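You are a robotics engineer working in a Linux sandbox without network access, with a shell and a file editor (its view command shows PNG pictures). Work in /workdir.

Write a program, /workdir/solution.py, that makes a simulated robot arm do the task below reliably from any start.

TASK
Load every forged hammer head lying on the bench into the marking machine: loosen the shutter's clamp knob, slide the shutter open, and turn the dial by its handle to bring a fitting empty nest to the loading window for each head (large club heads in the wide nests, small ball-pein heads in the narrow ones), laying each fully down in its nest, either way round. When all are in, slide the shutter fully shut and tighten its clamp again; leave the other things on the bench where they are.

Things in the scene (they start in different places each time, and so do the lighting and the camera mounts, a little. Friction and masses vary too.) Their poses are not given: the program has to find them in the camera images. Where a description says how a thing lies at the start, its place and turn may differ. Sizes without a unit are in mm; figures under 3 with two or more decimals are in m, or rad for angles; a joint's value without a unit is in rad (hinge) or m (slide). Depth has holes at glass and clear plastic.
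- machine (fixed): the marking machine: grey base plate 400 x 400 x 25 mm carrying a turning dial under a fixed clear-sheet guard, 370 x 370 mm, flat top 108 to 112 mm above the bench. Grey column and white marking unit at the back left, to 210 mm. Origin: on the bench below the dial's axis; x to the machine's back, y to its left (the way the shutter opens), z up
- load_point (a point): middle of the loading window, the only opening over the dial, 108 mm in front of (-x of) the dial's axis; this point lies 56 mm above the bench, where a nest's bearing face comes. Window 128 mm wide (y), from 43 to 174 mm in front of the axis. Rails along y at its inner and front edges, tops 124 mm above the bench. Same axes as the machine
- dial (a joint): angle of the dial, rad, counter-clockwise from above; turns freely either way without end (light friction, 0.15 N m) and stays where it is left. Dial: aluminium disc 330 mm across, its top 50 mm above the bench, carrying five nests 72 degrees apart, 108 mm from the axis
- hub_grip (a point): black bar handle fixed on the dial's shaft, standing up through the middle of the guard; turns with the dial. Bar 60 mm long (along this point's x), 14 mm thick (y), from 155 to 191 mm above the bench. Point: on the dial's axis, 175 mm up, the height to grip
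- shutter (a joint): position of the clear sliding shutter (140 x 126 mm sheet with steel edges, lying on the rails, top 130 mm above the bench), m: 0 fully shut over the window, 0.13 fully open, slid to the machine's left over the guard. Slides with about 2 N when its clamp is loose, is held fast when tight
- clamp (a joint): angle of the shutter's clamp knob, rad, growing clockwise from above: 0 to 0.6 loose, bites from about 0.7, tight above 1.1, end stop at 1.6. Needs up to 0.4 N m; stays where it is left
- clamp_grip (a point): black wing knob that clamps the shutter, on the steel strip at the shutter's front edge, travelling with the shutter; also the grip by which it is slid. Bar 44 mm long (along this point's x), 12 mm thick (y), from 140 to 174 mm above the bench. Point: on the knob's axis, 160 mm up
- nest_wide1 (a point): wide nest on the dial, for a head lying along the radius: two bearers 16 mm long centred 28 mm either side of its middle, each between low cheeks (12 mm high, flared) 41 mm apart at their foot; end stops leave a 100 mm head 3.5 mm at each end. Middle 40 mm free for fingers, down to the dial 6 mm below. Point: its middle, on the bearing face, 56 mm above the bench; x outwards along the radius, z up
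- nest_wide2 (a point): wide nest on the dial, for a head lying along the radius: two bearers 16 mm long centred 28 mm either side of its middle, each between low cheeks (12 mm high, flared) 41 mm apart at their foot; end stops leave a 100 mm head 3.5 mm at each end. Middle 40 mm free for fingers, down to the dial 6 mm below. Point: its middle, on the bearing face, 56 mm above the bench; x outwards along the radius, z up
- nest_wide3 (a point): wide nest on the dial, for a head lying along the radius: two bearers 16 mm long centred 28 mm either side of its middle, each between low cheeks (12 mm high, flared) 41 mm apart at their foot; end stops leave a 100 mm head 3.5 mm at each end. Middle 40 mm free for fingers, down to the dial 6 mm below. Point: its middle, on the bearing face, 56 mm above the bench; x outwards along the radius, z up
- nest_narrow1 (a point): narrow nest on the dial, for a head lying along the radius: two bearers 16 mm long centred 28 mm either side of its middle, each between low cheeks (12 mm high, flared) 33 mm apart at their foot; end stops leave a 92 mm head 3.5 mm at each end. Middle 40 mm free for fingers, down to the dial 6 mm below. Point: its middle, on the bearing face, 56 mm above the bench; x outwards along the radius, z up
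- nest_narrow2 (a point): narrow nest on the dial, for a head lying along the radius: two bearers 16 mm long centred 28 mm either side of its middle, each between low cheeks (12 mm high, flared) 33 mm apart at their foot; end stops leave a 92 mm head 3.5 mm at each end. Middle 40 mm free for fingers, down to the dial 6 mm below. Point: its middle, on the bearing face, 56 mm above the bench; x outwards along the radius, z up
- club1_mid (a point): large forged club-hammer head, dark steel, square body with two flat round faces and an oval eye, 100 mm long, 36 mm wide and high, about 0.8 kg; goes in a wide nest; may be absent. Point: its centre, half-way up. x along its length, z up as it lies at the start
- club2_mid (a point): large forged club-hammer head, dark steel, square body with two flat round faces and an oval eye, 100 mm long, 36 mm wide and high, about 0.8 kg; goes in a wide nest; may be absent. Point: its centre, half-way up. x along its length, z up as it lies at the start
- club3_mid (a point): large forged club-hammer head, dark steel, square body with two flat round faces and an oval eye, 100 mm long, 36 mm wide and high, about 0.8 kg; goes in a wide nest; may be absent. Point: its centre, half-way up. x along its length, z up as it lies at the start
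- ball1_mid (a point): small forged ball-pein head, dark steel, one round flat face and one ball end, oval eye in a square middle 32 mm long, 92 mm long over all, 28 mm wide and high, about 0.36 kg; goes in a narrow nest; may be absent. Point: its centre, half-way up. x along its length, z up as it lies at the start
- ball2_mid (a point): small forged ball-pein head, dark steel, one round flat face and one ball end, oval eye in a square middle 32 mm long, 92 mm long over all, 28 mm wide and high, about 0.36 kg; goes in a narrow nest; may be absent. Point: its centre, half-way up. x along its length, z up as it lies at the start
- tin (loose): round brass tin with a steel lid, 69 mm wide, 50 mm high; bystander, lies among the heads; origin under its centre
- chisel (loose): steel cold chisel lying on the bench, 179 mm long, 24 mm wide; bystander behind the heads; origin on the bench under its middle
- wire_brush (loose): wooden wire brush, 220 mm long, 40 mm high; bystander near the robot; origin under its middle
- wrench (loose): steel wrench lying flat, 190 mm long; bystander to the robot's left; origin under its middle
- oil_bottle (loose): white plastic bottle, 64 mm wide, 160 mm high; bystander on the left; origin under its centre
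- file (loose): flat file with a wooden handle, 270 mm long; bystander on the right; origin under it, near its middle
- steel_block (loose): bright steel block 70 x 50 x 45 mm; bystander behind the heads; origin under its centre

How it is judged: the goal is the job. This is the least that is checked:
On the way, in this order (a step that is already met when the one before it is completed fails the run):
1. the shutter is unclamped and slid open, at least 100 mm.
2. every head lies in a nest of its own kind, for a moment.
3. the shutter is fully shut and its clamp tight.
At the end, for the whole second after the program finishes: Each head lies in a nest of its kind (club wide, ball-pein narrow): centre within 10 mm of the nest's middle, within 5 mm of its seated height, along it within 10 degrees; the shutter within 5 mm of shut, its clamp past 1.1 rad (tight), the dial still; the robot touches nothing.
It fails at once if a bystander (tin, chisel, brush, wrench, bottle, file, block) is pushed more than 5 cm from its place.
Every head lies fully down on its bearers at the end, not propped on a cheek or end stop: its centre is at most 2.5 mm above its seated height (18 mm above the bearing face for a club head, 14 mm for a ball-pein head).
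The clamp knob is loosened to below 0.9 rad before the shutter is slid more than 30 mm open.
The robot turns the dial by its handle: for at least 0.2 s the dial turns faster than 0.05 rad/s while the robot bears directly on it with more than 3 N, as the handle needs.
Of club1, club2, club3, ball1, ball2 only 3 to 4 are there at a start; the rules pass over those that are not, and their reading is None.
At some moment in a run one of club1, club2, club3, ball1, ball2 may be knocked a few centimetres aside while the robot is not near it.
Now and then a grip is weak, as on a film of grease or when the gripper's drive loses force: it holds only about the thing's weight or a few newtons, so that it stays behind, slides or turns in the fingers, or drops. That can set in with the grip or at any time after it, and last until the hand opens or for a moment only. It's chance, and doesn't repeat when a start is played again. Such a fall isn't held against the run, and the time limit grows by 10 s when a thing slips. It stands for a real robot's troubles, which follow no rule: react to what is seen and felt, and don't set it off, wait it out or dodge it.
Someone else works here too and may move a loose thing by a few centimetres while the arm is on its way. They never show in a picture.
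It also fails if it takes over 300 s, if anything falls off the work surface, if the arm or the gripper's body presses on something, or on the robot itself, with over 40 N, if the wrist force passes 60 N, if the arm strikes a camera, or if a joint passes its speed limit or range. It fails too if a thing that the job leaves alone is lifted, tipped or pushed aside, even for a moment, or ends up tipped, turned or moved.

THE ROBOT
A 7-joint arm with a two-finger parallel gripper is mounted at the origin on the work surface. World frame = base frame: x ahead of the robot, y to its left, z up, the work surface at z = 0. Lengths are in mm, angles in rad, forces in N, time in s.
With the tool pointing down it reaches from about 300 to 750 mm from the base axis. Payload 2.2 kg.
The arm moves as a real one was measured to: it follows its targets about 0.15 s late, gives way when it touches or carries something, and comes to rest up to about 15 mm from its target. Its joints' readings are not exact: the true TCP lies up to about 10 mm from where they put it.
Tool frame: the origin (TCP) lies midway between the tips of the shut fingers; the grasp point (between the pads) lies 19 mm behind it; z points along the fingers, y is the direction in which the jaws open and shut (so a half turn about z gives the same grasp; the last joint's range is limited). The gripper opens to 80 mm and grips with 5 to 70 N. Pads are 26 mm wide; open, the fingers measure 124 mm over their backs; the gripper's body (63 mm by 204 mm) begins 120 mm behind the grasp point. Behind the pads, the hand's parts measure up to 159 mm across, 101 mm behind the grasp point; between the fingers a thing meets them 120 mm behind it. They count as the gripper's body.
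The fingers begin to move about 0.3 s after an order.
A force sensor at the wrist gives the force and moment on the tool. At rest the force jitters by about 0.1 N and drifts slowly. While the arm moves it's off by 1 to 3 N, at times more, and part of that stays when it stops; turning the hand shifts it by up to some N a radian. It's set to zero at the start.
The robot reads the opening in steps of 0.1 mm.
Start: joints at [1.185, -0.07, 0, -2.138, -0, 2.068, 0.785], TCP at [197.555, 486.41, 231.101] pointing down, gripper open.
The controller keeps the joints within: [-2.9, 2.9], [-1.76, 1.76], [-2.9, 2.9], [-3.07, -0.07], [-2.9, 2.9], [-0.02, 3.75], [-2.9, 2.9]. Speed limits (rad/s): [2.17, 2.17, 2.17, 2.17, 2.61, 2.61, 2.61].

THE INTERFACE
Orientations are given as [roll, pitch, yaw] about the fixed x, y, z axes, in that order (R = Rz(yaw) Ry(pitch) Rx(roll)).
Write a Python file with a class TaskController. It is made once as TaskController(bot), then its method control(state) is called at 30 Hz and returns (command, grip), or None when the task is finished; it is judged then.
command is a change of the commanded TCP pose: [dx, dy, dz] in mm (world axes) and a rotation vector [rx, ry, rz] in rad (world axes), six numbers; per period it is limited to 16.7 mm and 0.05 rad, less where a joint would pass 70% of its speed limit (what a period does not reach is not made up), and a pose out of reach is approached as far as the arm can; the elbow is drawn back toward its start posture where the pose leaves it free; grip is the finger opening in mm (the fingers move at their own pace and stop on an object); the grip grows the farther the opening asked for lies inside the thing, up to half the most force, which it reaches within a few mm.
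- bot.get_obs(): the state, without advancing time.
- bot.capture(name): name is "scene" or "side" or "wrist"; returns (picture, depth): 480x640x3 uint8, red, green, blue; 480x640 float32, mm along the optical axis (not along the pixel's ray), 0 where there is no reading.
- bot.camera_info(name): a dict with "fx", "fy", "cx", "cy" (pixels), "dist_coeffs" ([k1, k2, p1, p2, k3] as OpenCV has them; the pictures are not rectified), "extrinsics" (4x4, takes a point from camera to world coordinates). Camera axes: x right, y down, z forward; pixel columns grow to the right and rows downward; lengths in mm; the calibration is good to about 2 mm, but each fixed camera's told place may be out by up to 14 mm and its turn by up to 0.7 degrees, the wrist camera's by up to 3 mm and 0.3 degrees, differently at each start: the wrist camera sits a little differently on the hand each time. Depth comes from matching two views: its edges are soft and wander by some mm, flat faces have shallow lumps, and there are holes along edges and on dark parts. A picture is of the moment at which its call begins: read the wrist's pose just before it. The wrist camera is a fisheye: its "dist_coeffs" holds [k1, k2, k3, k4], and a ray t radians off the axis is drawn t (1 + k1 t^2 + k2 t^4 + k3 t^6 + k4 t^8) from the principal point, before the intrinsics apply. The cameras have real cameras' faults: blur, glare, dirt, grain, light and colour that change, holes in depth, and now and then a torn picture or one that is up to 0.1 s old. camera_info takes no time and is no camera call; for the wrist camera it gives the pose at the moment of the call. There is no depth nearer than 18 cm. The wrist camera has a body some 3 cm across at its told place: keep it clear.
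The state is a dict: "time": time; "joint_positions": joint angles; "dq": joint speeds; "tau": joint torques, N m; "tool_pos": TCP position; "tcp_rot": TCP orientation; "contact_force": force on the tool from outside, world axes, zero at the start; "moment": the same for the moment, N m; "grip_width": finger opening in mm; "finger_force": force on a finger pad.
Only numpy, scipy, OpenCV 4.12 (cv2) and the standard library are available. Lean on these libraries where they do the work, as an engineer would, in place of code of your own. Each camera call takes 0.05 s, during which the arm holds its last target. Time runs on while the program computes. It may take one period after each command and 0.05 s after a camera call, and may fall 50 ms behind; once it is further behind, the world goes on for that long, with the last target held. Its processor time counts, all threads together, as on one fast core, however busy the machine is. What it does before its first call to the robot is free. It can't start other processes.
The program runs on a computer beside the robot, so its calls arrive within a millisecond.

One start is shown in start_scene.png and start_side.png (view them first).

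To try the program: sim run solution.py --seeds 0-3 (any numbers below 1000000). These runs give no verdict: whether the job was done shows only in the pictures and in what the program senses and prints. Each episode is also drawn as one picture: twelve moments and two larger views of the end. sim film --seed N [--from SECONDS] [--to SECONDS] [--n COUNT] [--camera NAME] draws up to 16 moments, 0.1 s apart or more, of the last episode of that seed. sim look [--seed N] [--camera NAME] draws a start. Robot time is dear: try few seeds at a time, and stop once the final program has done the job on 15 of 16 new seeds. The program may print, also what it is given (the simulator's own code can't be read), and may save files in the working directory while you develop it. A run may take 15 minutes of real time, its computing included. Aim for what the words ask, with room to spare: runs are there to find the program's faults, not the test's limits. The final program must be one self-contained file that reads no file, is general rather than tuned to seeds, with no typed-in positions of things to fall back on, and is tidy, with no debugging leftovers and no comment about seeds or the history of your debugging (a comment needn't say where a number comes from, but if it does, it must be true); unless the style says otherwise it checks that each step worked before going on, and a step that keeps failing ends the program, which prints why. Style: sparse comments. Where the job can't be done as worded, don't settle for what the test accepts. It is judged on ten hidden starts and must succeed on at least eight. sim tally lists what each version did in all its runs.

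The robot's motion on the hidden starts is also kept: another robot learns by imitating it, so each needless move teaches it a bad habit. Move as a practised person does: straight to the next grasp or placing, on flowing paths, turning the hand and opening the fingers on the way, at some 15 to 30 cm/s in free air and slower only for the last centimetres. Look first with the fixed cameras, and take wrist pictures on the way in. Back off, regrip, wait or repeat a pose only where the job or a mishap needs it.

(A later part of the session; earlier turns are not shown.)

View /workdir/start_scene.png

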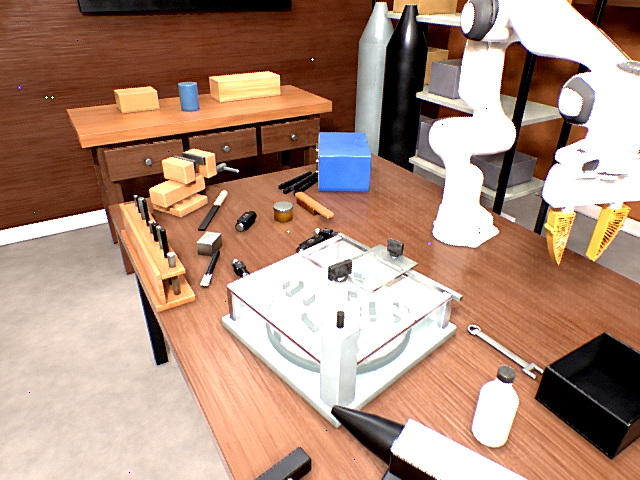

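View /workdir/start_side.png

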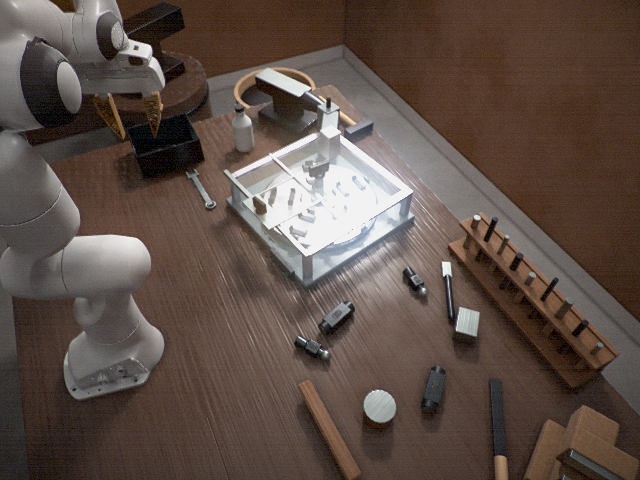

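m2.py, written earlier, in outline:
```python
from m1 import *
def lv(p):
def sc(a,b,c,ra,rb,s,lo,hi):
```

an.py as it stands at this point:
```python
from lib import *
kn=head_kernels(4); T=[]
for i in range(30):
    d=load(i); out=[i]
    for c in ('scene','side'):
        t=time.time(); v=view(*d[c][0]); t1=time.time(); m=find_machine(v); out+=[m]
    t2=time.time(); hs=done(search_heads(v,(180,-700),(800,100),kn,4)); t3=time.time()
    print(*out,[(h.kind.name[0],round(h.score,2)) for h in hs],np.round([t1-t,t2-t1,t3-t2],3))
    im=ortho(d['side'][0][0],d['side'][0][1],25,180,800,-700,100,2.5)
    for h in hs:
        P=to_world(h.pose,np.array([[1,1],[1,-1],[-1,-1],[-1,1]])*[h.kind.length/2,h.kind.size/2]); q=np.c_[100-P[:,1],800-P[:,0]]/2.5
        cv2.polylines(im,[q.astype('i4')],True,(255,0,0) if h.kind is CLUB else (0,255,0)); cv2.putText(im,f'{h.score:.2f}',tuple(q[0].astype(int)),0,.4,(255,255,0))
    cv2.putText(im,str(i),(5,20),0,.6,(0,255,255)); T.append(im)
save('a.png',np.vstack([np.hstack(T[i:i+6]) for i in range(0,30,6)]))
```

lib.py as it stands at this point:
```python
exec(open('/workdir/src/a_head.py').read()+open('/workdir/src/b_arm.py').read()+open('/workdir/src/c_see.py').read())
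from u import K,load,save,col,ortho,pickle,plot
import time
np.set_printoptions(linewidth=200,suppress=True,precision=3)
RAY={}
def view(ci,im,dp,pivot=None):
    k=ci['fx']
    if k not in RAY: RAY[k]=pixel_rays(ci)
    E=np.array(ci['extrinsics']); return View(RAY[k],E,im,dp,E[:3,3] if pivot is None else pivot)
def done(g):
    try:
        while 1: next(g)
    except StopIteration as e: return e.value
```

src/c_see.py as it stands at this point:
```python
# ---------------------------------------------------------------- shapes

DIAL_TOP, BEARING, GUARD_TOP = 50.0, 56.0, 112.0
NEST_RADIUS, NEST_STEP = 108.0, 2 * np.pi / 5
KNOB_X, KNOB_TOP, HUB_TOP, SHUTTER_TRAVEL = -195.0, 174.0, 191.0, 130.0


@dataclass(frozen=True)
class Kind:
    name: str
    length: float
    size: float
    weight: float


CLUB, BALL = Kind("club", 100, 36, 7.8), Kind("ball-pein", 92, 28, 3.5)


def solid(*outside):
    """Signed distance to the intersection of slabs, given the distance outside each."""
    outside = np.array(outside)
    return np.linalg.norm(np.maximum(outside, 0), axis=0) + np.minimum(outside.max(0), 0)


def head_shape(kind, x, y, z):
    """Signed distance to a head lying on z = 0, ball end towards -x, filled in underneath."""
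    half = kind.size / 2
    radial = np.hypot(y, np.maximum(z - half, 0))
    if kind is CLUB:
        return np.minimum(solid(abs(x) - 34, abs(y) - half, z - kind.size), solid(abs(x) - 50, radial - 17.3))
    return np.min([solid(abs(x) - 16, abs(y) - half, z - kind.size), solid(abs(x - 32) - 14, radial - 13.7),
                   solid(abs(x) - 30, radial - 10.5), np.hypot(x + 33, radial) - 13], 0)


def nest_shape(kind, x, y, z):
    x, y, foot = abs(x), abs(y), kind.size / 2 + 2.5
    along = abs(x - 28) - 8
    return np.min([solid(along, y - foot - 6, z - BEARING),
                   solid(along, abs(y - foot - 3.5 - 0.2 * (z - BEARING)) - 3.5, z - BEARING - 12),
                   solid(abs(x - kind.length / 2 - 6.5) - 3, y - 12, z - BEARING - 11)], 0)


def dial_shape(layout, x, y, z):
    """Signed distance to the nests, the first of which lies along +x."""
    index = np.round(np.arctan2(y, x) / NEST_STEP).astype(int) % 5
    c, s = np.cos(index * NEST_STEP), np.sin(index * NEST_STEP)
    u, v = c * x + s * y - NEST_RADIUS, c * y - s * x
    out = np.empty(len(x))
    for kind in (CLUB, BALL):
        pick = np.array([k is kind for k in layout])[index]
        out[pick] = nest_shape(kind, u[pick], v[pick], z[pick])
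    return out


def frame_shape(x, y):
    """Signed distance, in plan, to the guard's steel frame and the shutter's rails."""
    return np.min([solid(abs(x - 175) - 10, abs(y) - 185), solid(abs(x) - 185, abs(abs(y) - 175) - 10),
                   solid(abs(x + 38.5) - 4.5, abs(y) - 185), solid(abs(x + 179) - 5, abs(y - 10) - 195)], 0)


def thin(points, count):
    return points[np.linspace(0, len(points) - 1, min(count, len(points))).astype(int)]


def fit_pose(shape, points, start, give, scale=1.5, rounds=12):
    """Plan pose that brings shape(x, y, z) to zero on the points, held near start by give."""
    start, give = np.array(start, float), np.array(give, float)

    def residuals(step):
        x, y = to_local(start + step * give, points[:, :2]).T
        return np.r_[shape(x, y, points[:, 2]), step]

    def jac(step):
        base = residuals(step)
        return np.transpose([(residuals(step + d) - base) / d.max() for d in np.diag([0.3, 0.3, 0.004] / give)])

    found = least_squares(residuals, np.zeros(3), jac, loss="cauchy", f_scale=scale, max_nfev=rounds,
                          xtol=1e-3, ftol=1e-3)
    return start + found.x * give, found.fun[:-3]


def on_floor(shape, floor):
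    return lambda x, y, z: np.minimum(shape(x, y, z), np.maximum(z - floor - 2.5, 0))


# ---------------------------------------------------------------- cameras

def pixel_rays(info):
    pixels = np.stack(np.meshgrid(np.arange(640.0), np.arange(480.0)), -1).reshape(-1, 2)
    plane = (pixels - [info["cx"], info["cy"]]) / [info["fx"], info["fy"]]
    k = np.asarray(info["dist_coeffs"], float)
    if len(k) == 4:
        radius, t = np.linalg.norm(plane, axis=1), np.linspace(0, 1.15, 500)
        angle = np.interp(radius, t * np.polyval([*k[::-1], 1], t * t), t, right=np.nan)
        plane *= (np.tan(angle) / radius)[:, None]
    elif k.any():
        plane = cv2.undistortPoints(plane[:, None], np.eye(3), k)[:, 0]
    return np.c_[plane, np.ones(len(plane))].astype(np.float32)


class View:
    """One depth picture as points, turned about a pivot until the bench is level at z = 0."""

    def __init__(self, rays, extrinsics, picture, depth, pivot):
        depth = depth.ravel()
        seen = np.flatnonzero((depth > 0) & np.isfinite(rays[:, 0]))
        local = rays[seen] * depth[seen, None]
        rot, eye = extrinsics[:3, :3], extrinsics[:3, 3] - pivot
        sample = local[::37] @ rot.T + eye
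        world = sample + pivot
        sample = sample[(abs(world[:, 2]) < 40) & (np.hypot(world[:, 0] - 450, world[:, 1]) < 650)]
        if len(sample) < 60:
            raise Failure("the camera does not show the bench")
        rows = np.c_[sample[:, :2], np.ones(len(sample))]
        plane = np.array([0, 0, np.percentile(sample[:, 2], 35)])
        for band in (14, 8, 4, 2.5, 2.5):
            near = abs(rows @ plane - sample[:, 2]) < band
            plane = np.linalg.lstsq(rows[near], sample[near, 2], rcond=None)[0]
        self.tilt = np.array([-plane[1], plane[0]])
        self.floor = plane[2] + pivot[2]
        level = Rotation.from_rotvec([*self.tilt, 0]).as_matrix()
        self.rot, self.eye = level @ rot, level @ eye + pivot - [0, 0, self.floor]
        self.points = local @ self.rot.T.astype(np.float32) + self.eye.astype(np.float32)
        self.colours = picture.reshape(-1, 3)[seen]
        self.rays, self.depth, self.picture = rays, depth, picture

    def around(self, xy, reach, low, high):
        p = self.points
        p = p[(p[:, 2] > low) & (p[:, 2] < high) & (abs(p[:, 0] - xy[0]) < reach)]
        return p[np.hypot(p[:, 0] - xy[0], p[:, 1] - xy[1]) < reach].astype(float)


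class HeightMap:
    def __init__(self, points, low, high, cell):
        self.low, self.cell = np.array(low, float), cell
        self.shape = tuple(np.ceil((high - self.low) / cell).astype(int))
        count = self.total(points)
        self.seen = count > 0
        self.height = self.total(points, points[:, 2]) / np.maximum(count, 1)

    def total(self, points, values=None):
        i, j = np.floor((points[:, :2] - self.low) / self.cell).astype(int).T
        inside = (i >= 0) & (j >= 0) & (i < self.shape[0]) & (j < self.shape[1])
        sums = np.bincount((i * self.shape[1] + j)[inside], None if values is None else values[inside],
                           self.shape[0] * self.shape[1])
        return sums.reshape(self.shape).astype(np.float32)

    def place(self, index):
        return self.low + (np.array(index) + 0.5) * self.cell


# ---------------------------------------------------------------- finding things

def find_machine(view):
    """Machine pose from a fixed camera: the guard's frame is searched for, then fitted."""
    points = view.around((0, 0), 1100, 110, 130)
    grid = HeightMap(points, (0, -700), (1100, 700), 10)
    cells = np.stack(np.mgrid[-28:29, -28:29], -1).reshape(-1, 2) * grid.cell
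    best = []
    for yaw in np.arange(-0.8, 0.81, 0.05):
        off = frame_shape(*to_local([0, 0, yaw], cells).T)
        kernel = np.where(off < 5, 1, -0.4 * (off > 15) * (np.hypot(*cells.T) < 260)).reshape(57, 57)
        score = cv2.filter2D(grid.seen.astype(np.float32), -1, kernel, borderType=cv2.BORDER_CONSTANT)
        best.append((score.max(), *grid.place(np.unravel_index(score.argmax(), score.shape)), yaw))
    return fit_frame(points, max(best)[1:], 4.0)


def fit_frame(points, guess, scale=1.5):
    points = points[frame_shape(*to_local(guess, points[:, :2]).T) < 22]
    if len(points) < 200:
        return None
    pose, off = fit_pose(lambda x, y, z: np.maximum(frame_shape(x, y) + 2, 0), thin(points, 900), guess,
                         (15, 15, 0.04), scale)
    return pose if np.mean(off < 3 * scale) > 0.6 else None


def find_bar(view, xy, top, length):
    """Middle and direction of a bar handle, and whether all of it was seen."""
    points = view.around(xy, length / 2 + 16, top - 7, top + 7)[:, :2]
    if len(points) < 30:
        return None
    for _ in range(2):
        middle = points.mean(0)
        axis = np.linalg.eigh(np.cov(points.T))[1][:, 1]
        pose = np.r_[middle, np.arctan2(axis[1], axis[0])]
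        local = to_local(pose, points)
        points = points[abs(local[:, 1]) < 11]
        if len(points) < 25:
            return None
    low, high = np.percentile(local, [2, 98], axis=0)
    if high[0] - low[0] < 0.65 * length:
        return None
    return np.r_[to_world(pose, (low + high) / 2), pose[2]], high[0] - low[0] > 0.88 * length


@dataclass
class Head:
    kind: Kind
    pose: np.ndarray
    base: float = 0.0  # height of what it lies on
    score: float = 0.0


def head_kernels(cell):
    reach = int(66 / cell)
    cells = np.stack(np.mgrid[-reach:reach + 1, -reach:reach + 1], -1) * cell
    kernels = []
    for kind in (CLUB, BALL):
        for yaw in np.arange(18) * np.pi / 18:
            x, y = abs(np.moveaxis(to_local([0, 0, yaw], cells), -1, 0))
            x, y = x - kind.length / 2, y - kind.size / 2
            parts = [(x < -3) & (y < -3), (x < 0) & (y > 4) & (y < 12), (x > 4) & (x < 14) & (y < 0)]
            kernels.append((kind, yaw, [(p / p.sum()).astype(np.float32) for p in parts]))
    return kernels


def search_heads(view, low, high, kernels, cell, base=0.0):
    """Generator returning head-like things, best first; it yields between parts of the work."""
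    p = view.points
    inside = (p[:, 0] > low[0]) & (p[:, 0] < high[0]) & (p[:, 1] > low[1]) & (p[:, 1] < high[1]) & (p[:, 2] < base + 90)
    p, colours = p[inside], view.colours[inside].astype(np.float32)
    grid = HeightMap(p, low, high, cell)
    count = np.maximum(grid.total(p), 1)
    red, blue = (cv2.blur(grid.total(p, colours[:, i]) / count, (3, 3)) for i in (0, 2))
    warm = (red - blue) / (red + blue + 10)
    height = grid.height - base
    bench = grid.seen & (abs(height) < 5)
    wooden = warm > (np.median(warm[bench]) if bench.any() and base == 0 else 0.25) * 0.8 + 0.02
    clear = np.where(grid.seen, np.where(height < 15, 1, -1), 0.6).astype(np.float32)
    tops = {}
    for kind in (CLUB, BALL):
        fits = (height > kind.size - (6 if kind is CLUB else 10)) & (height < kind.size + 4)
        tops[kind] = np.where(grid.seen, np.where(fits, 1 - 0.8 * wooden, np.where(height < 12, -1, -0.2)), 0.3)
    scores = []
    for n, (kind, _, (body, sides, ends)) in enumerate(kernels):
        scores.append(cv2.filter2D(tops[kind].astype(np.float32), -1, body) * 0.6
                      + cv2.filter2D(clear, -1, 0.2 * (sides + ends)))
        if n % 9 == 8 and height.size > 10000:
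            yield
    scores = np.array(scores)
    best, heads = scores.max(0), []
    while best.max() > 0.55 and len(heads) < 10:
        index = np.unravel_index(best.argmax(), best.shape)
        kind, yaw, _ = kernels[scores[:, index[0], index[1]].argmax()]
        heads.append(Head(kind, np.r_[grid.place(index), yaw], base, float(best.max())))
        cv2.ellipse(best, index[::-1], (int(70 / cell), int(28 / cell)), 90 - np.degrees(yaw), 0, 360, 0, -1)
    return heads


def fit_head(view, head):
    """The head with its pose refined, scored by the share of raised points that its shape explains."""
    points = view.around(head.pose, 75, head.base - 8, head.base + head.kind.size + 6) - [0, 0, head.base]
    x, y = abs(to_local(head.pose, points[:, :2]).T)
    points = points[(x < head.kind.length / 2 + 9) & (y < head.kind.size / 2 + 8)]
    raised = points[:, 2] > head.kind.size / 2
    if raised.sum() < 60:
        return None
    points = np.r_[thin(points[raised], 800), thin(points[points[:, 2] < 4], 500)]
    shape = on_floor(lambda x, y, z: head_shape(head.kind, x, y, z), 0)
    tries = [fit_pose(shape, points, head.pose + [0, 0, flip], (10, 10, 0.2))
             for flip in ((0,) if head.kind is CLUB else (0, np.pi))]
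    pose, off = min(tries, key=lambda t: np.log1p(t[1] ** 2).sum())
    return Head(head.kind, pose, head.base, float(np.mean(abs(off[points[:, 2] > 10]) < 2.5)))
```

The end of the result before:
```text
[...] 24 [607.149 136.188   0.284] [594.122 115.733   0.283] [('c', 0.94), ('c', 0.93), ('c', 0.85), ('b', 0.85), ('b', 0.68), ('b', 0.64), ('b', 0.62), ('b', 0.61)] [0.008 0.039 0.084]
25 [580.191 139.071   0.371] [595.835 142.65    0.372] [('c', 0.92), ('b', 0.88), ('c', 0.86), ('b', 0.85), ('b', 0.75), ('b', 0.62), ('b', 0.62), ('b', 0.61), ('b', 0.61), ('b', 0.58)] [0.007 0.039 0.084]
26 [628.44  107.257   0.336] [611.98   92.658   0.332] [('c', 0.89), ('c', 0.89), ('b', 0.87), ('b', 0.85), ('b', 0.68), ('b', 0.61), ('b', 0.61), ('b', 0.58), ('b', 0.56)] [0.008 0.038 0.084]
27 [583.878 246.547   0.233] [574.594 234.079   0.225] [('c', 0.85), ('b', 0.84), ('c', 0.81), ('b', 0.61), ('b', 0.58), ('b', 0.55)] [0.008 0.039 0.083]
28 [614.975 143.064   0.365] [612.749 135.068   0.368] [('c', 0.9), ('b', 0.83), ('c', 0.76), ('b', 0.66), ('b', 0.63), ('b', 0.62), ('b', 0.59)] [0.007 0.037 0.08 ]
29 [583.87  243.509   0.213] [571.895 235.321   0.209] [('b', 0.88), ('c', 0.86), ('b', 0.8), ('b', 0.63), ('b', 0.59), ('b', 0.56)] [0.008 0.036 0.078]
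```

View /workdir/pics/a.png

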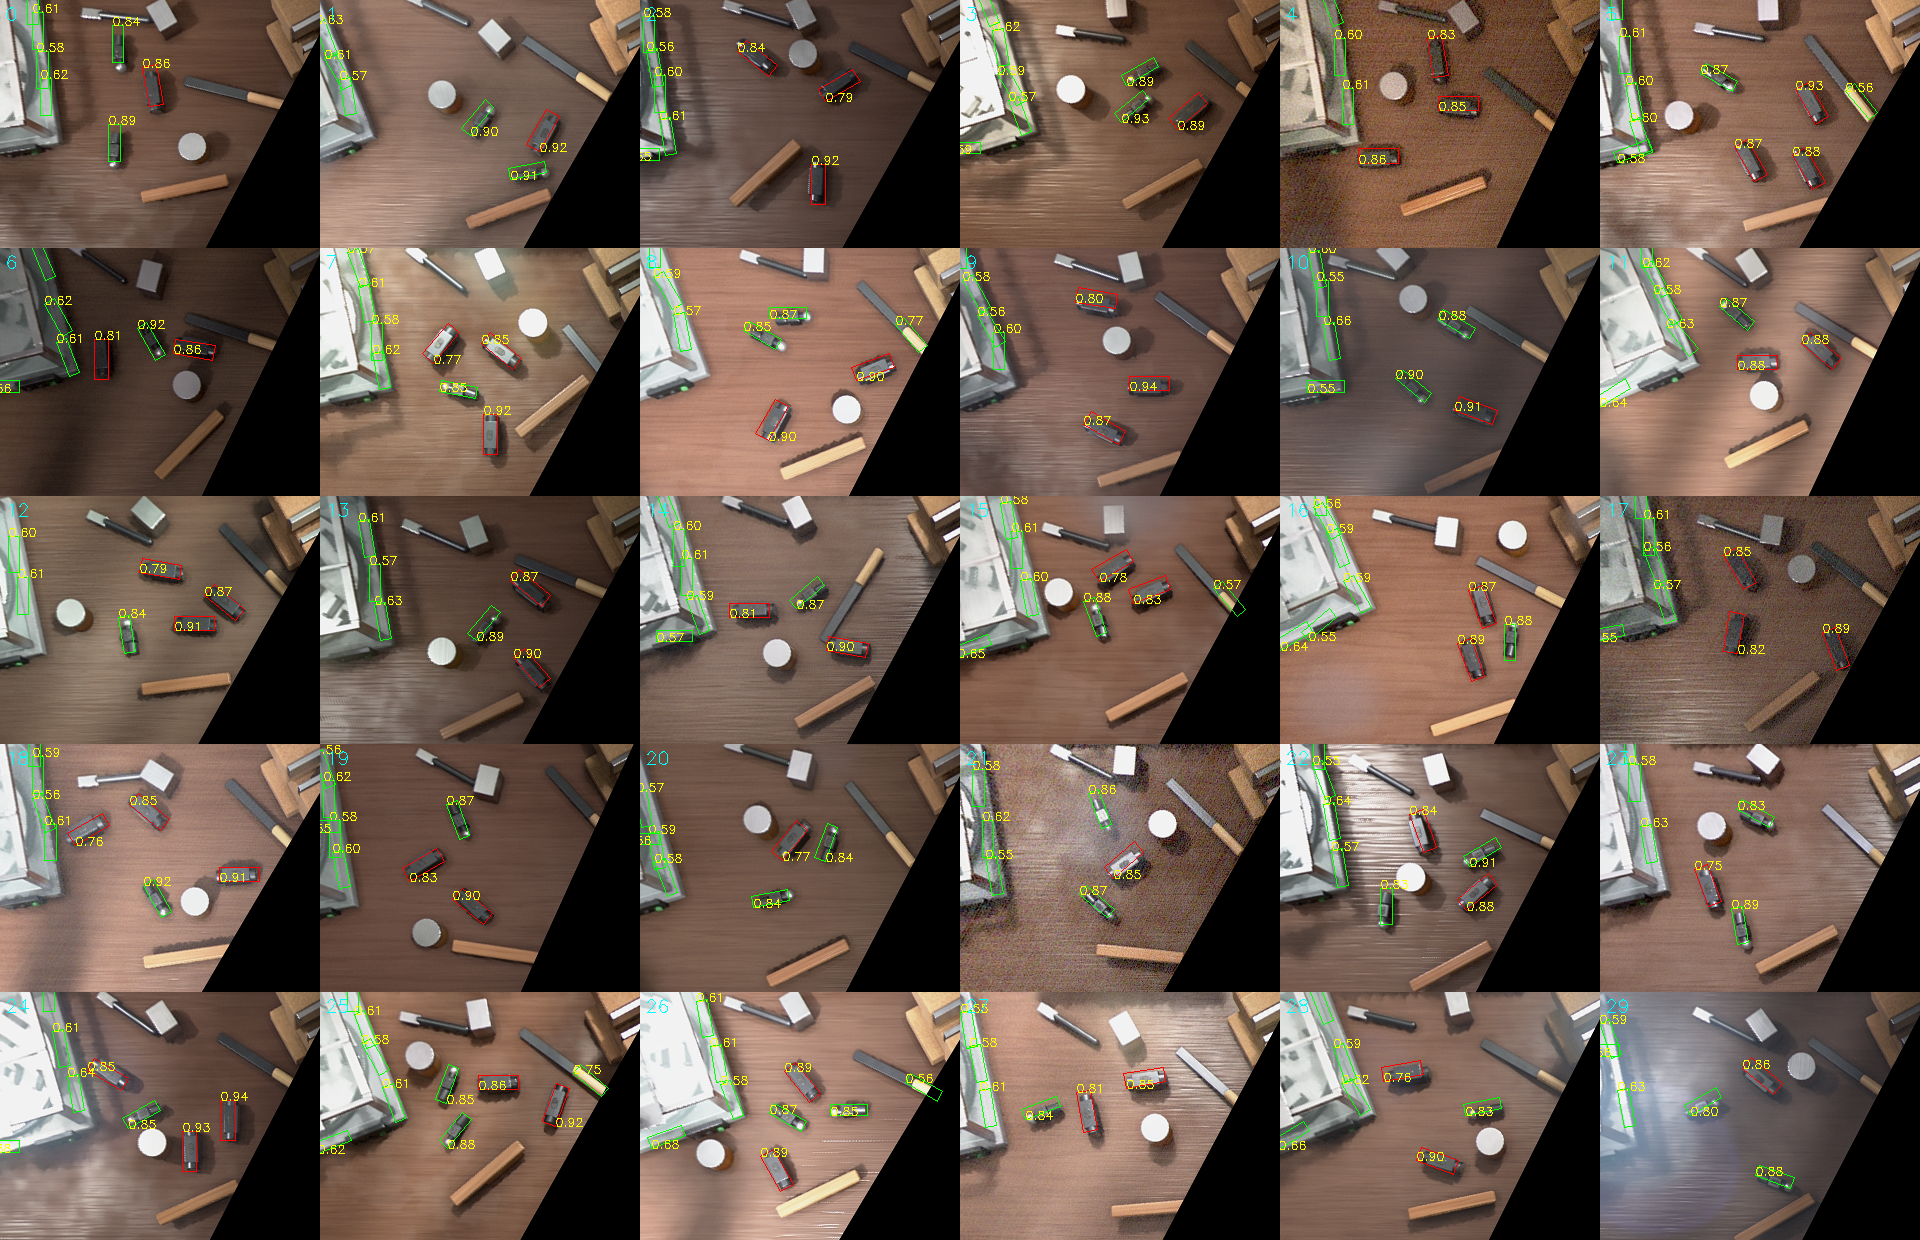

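```bash
cd /workdir; cat > an.py <<'E'
from lib import *
from m2 import sc
kn=head_kernels(3); acc={CLUB:[],BALL:[],'n':[],'f':[]}
for k in (0,1):
  M,log,pics=pickle.load(open(f'd/p2_{K[k]}.pkl','rb'))
  for tag,st,ci,im,dp in pics:
    if tag in('side','scene'): continue
    t=time.time(); v=view(ci,im,dp,st['tool_pos']); t1=time.time(); o=st['tool_pos']
    if tag[0] in 'cb':
        hs=done(search_heads(v,o[:2]-100,o[:2]+100,kn,3)); t2=time.time(); h=min(hs,key=lambda h:np.linalg.norm(h.pose[:2]-o[:2])); f=fit_head(v,h); t3=time.time()
        print(k,tag,round(v.floor,1),h.kind.name,h.pose,round(h.score,2),f.pose,round(f.score,2),np.round([t1-t,t2-t1,t3-t2],3))
        p=v.around(f.pose,60,5,45); acc[h.kind].append(np.c_[to_local(f.pose,p[:,:2]),p[:,2]])
    else:
        p=v.around(M,300,116,126); m=fit_frame(p,M); t2=time.time()
        if m is None: print(k,tag,None); continue
        p=v.around(M,300,105,140); acc['f'].append(np.c_[to_local(m,p[:,:2]),p[:,2]])
        kb=find_bar(v,to_world(m,[-195,0 if tag<'k6' else 130]),174,44); hb=find_bar(v,m,191,60)
        print(k,tag,round(v.floor,1),m,kb and (to_local(m,kb[0][:2]),round(wrap(kb[0][2]-m[2],np.pi),2),kb[1]),hb and (to_local(m,hb[0][:2]),round(hb[0][2],3),hb[1]),round(t2-t1,3))
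        if hb: bar=hb[0][2]
        if tag[0]=='w':
            p=v.around(m,166,45,72); p=np.r_[thin(p[p[:,2]>53.5],700),thin(p[p[:,2]<=53.5],900)]; R=[]
            for fl in (0,np.pi):
              for lay in ('WNWNW','WWWNN','WNWWN','WWNWN'):
                L=[CLUB if c=='W' else BALL for c in lay]; t=time.time()
                q,off=fit_pose(on_floor(lambda x,y,z:dial_shape(L,x,y,z),50),p,[*m[:2],bar+fl],(3,3,.04)); R.append((round(np.log1p(off**2).sum()),lay,q,round(time.time()-t,3)))
            R.sort(key=lambda r:r[0]); print('     ',R[:4],R[4][0])
            if k==0:
                q=R[0][2]; a=q[2]+np.round((m[2]+np.pi-q[2])/NEST_STEP)*NEST_STEP; p=v.around(m,166,52.5,72); acc['n'].append(np.c_[to_local([*q[:2],a],p[:,:2])-[108,0],p[:,2]])
rows=[]
for kd in (CLUB,BALL):
    q=np.vstack(acc[kd]); rows.append(np.hstack([sc(q[:,0],q[:,1],q[:,2],(-60,60),(-25,25),7,10,38),sc(q[:,0],q[:,2],q[:,1],(-60,60),(-5,45),7,-20,20)]))
q=np.vstack(acc['n']); ok=abs(q[:,0])<42; o2=abs(q[:,1])<10
rows.append(np.hstack([sc(q[:,0],q[:,1],q[:,2],(-60,60),(-32,32),7,50,70),np.vstack([sc(q[ok,1],q[ok,2],q[ok,0],(-60,60),(45,77),7,-40,40),sc(q[o2,0],q[o2,2],q[o2,1],(-60,60),(45,77),7,-40,40)])]))
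q=np.vstack(acc['f']); a=q[(abs(q[:,1]+120)<30)]; b=q[abs(q[:,0]-50)<50]
rows+=[sc(a[:,0],a[:,2],a[:,1],(-210,210),(100,140),4,-200,0),sc(b[:,1],b[:,2],b[:,0],(-210,210),(100,140),4,0,100)]
save('a.png',np.vstack(rows))
E
OPENBLAS_NUM_THREADS=1 python3 an.py
```

View /workdir/pics/a.png

```text
0 k1 3.7 [626.388 183.539   0.14 ] (array([-191.751,   -2.448]), np.float64(-1.46), np.True_) (array([ 0.294, -1.076]), np.float64(2.073), np.True_) 0.004
0 k2 3.7 [626.19  184.568   0.143] (array([-191.873,   -2.036]), np.float64(-1.47), np.True_) (array([ 0.142, -1.062]), np.float64(2.086), np.True_) 0.003
0 k3 3.7 [626.734 184.856   0.137] None None 0.004
0 k4 3.7 [626.322 184.325   0.139] None None 0.004
0 k5 3.6 [625.585 181.68    0.146] None None 0.003
0 k6 3.8 [625.775 183.082   0.145] None None 0.003
0 k7 3.9 [625.698 183.145   0.149] None None 0.004
0 k8 3.8 [624.797 182.816   0.138] (array([-191.79 ,  125.679]), np.float64(-0.33), np.True_) None 0.004
0 w1 3.8 [625.703 180.785   0.14 ] None (array([ 0.26, -0.66]), np.float64(2.085), np.True_) 0.003
      [(409, 'WNWNW', array([626.256, 181.294,   2.094]), 0.005), (409, 'WNWWN', array([626.256, 181.294,   2.094]), 0.004), (542, 'WWWNN', array([626.088, 180.834,   2.09 ]), 0.005), (549, 'WWNWN', array([625.943, 180.13 ,   2.081]), 0.004)] 1855
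0 w2 3.9 [625.56  181.829   0.142] None None 0.004
      [(372, 'WNWNW', array([626.369, 181.98 ,   2.094]), 0.007), (372, 'WNWWN', array([626.369, 181.98 ,   2.094]), 0.007), (603, 'WWNWN', array([625.549, 180.983,   2.072]), 0.005), (604, 'WWWNN', array([625.979, 181.829,   2.085]), 0.003)] 2282
0 w3 4.2 [626.978 181.682   0.138] None None 0.003
      [(365, 'WNWNW', array([626.404, 181.391,   2.091]), 0.006), (365, 'WNWWN', array([626.404, 181.391,   2.091]), 0.006), (584, 'WWWNN', array([626.62 , 180.97 ,   2.107]), 0.007), (604, 'WWNWN', array([626.529, 179.564,   2.095]), 0.013)] 2142
Traceback (most recent call last):
  File "/workdir/an.py", line 8, in <module>
    t=time.time(); v=view(ci,im,dp,st['tool_pos']); t1=time.time(); o=st['tool_pos']
                     ~~~~^^^^^^^^^^^^^^^^^^^^^^^^^
  File "/workdir/lib.py", line 9, in view
    E=np.array(ci['extrinsics']); return View(RAY[k],E,im,dp,E[:3,3] if pivot is None else pivot)
                                         ~~~~^^^^^^^^^^^^^^^^^^^^^^^^^^^^^^^^^^^^^^^^^^^^^^^^^^^^
  File "<string>", line 282, in __init__
lib.Failure: the camera does not show the bench
```

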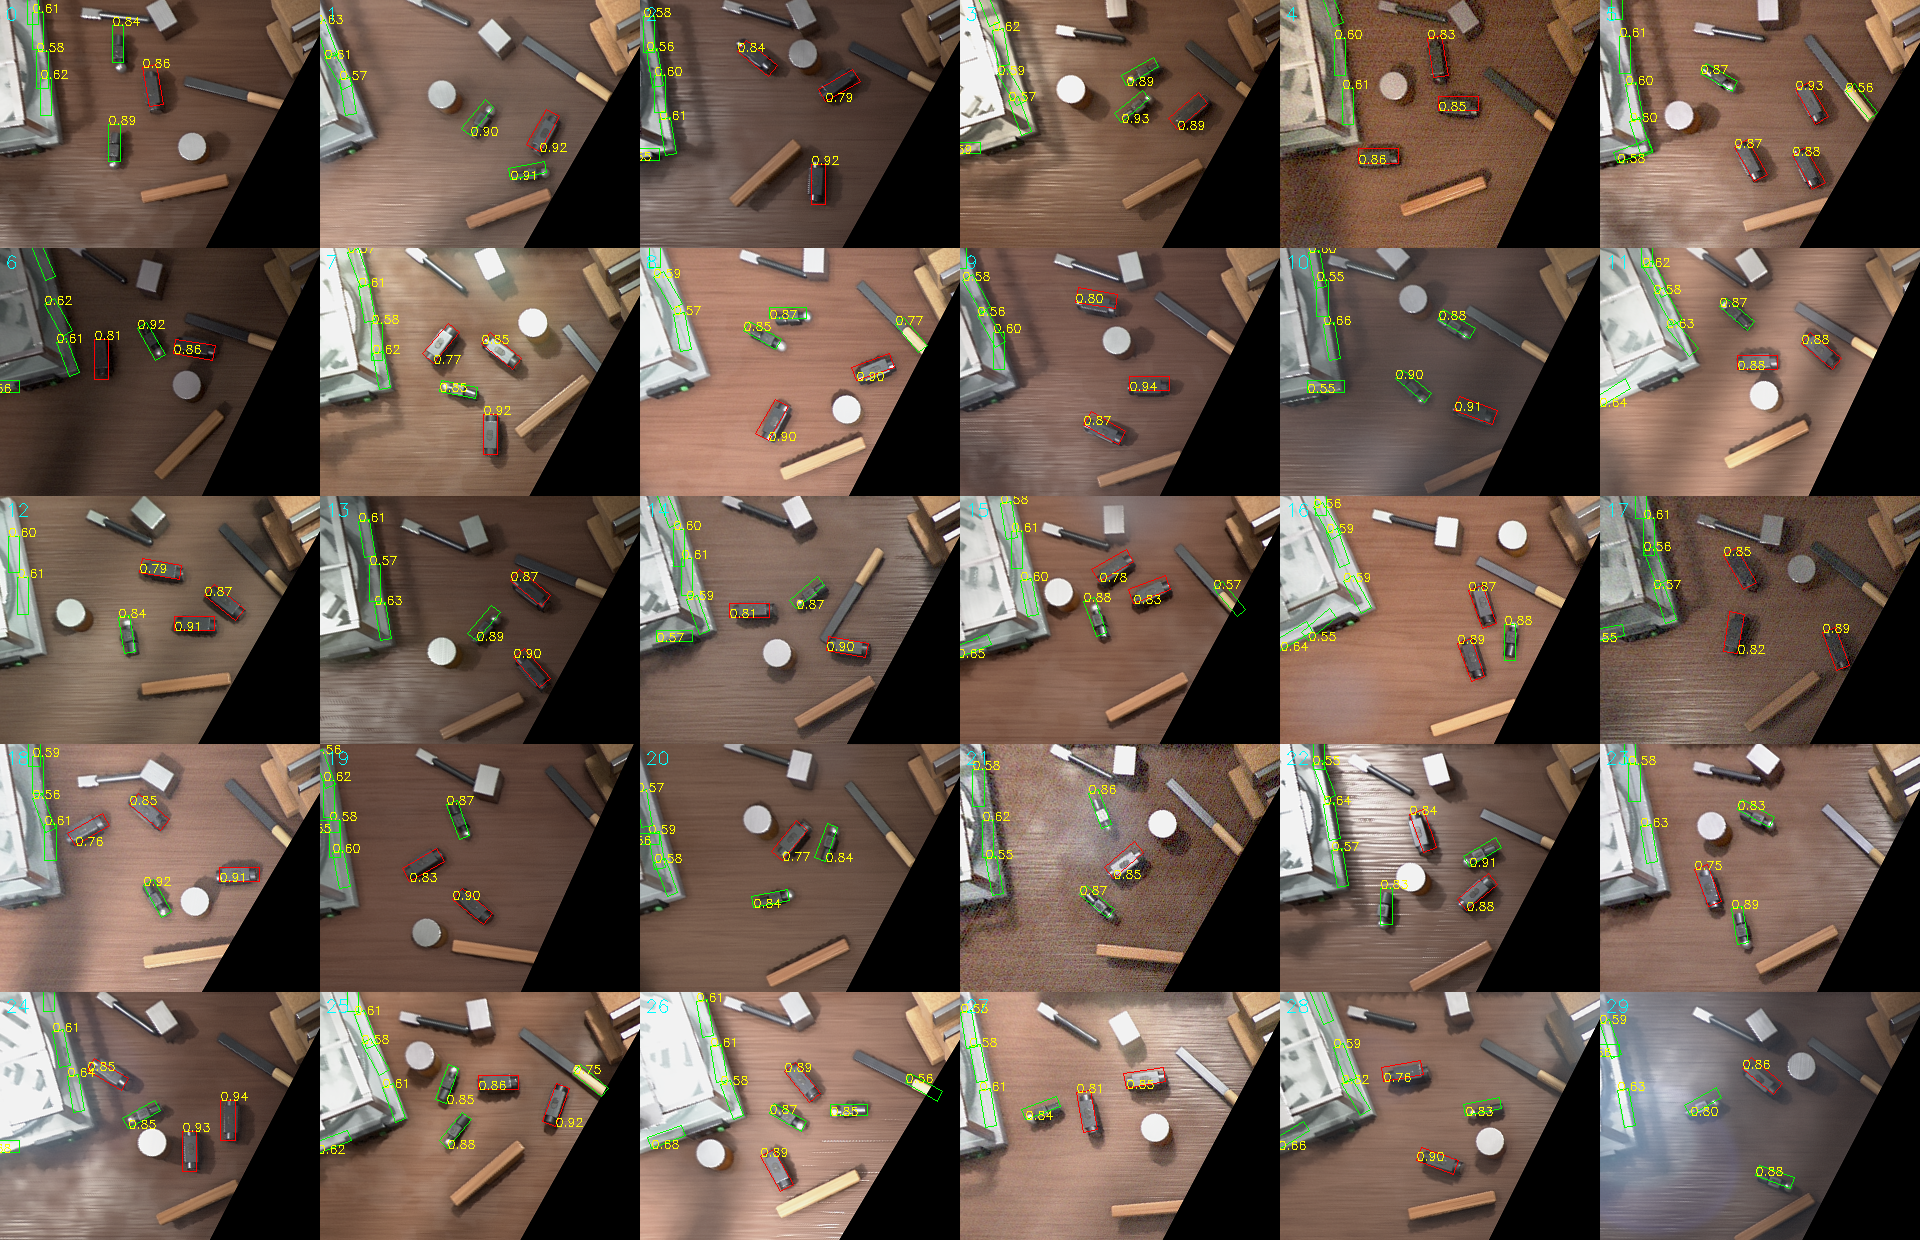

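```bash
cd /workdir; python3 - <<'E'
s=open('src/c_see.py').read()
a=s.index('class View'); b=s.index('        level = Rotation')
s=s[:a]+'''def bench_plane(points, pivot):
    """Tilt that levels the bench and its height under the pivot, or None if little of it shows."""
    points = points[(abs(points[:, 2]) < 40) & (np.hypot(points[:, 0] - 450, points[:, 1]) < 650)] - pivot
    if len(points) < 350:
        return None
    rows = np.c_[points[:, :2], np.ones(len(points))]
    plane = np.array([0, 0, np.percentile(points[:, 2], 35)])
    for band in (14, 8, 4, 2.5, 2.5):
        near = abs(rows @ plane - points[:, 2]) < band
        plane = np.linalg.lstsq(rows[near], points[near, 2], rcond=None)[0]
    return (np.array([-plane[1], plane[0]]), plane[2] + pivot[2]) if near.sum() > 250 else None


class View:
    """One depth picture as points, turned about a pivot until the bench is level at z = 0."""

    def __init__(self, rays, extrinsics, picture, depth, pivot, known=((0, 0), 0)):
        depth = depth.ravel()
        seen = np.flatnonzero((depth > 0) & np.isfinite(rays[:, 0]))
        local = rays[seen] * depth[seen, None]
        rot, eye = extrinsics[:3, :3], extrinsics[:3, 3] - pivot
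        self.plane = bench_plane(local[::37] @ rot.T + eye + pivot, pivot)
        self.tilt, self.floor = self.plane or known
'''+s[b:]
open('src/c_see.py','w').write(s)
s=open('lib.py').read()
s=s.replace("E=np.array(ci['extrinsics']); return View(RAY[k],E,im,dp,E[:3,3] if pivot is None else pivot)","E=np.array(ci['extrinsics']); v=View(RAY[k],E,im,dp,E[:3,3] if pivot is None else pivot,RAY.get('l',((0,0),0))); RAY['l']=(v.tilt,v.floor); return v")
open('lib.py','w').write(s)
E
OPENBLAS_NUM_THREADS=1 python3 an.py | sed 's/np.float64//g;s/array//g' | tail -n +15
```

View /workdir/pics/a.png

```text
0 w4 3.8 [627.709 183.011   0.144] None None 0.006
      [(337, 'WNWNW', ([626.305, 182.732,   2.098]), 0.007), (337, 'WNWWN', ([626.305, 182.732,   2.098]), 0.007), (547, 'WWWNN', ([626.635, 181.386,   2.108]), 0.007), (583, 'WWNWN', ([626.485, 180.358,   2.097]), 0.008)] 2294
0 w5 4.2 [625.854 180.709   0.142] None (([-2.719,  0.638]), (1.952), np.False_) 0.004
      [(390, 'WNWNW', ([626.191, 181.859,   2.1  ]), 0.014), (390, 'WNWWN', ([626.191, 181.859,   2.1  ]), 0.014), (568, 'WWWNN', ([626.066, 181.396,   2.098]), 0.012), (576, 'WWNWN', ([625.902, 180.811,   2.09 ]), 0.012)] 1922
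0 club1 4.5 club [ 582.405 -287.539    0.175] 0.93 [ 582.989 -289.273    0.143] 0.98 [0.003 0.04  0.004]
0 club130 5.1 club [ 587.666 -286.356    0.   ] 0.89 [ 584.278 -288.756    0.151] 1.0 [0.003 0.04  0.005]
0 club90 5.1 club [ 585.805 -287.451    0.   ] 0.89 [ 583.927 -288.723    0.148] 1.0 [0.003 0.039 0.007]
0 club55 5.1 club [ 585.221 -285.982    0.   ] 0.89 [ 584.251 -288.541    0.148] 1.0 [0.002 0.039 0.006]
0 ball1 3.8 ball-pein [ 437.844 -188.95     0.   ] 0.95 [ 435.588 -189.128   -0.07 ] 0.98 [0.003 0.039 0.009]
0 ball130 4.1 ball-pein [ 437.804 -186.239    0.   ] 0.98 [ 436.954 -188.429   -0.066] 1.0 [0.003 0.039 0.009]
0 ball90 3.9 ball-pein [ 439.684 -186.116    0.   ] 0.96 [ 436.865 -188.256   -0.066] 1.0 [0.003 0.039 0.008]
0 ball55 3.9 ball-pein [ 438.132 -186.686    0.   ] 0.95 [ 436.88  -187.906   -0.067] 1.0 [0.003 0.04  0.008]
1 k1 4.5 [581.379 240.802   0.375] (([-191.312,   -3.091]), (-1.36), np.True_) (([-0.193, -1.834]), (2.352), np.True_) 0.004
1 k2 4.7 [581.221 241.591   0.377] (([-190.643,   -4.185]), (-1.39), np.False_) (([-0.286, -1.804]), (2.35), np.True_) 0.004
1 k3 4.5 [580.994 242.515   0.376] None None 0.005
1 k4 4.2 [581.768 241.777   0.369] None None 0.003
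1 k5 4.2 [579.205 240.002   0.379] None None 0.004
1 k6 4.2 [579.677 241.418   0.378] None None 0.003
1 k7 4.4 [576.138 251.525   0.38 ] None None 0.003
1 k8 4.6 [578.593 241.261   0.368] (([-192.433,  127.24 ]), (-0.3), np.True_) None 0.003
1 w1 4.9 [578.511 239.747   0.373] None (([ 0.352, -1.379]), (2.346), np.True_) 0.004
      [(416, 'WNWNW', ([579.655, 239.49 ,   5.495]), 0.005), (481, 'WWWNN', ([579.515, 238.337,   5.479]), 0.009), (565, 'WNWWN', ([579.176, 239.405,   5.469]), 0.007), (565, 'WWNWN', ([579.176, 239.405,   5.469]), 0.007)] 1917
1 w2 4.9 [578.805 239.942   0.374] None None 0.003
      [(362, 'WNWNW', ([579.64 , 240.166,   5.495]), 0.005), (472, 'WWWNN', ([579.15 , 239.976,   5.485]), 0.005), (605, 'WNWWN', ([579.132, 239.895,   5.477]), 0.005), (605, 'WWNWN', ([579.132, 239.895,   5.477]), 0.005)] 2042
1 w3 4.9 [579.876 240.765   0.37 ] None None 0.003
      [(396, 'WNWNW', ([579.73 , 240.27 ,   5.492]), 0.006), (479, 'WWWNN', ([579.576, 239.826,   5.482]), 0.008), (541, 'WNWWN', ([579.293, 239.506,   5.465]), 0.011), (541, 'WWNWN', ([579.293, 239.506,   5.465]), 0.011)] 1888
1 w4 4.9 [580.467 243.052   0.38 ] None None 0.007
      [(294, 'WNWNW', ([579.374, 241.46 ,   5.497]), 0.01), (365, 'WWWNN', ([579.12 , 240.997,   5.489]), 0.014), (489, 'WNWWN', ([579.422, 241.292,   5.523]), 0.012), (489, 'WWNWN', ([579.422, 241.292,   5.523]), 0.012)] 1825
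1 w5 4.8 [578.364 239.561   0.375] None (([-0.657, -0.208]), (2.269), np.False_) 0.004
      [(436, 'WNWNW', ([579.73 , 239.591,   5.5  ]), 0.011), (532, 'WWWNN', ([579.246, 239.254,   5.486]), 0.009), (614, 'WNWWN', ([579.379, 239.743,   5.473]), 0.008), (614, 'WWNWN', ([579.379, 239.743,   5.473]), 0.008)] 2098
1 club1 5.8 club [ 467.428 -460.153    2.618] 0.94 [ 466.121 -460.293    2.639] 0.98 [0.003 0.039 0.005]
1 club130 5.9 club [ 468.573 -459.705    2.618] 0.92 [ 467.247 -460.208    2.634] 1.0 [0.003 0.039 0.004]
1 club90 5.7 club [ 469.66  -459.482    2.618] 0.87 [ 468.056 -460.324    2.637] 1.0 [0.003 0.039 0.004]
1 club55 5.7 club [ 469.189 -456.971    2.618] 0.88 [ 468.115 -460.032    2.637] 1.0 [0.002 0.039 0.004]
1 ball1 5.3 ball-pein [ 502.536 -295.684    2.443] 0.94 [ 505.693 -297.873    2.537] 0.98 [0.003 0.039 0.008]
1 ball130 5.3 ball-pein [ 505.178 -293.03     2.443] 0.92 [ 506.893 -297.885    2.535] 1.0 [0.003 0.04  0.01 ]
1 ball90 5.2 ball-pein [ 505.623 -295.525    2.443] 0.9 [ 507.304 -297.531    2.533] 1.0 [0.003 0.04  0.011]
1 ball55 5.1 ball-pein [ 507.924 -294.236    2.443] 0.9 [ 507.536 -297.549    2.53 ] 0.99 [0.003 0.04  0.008]
```

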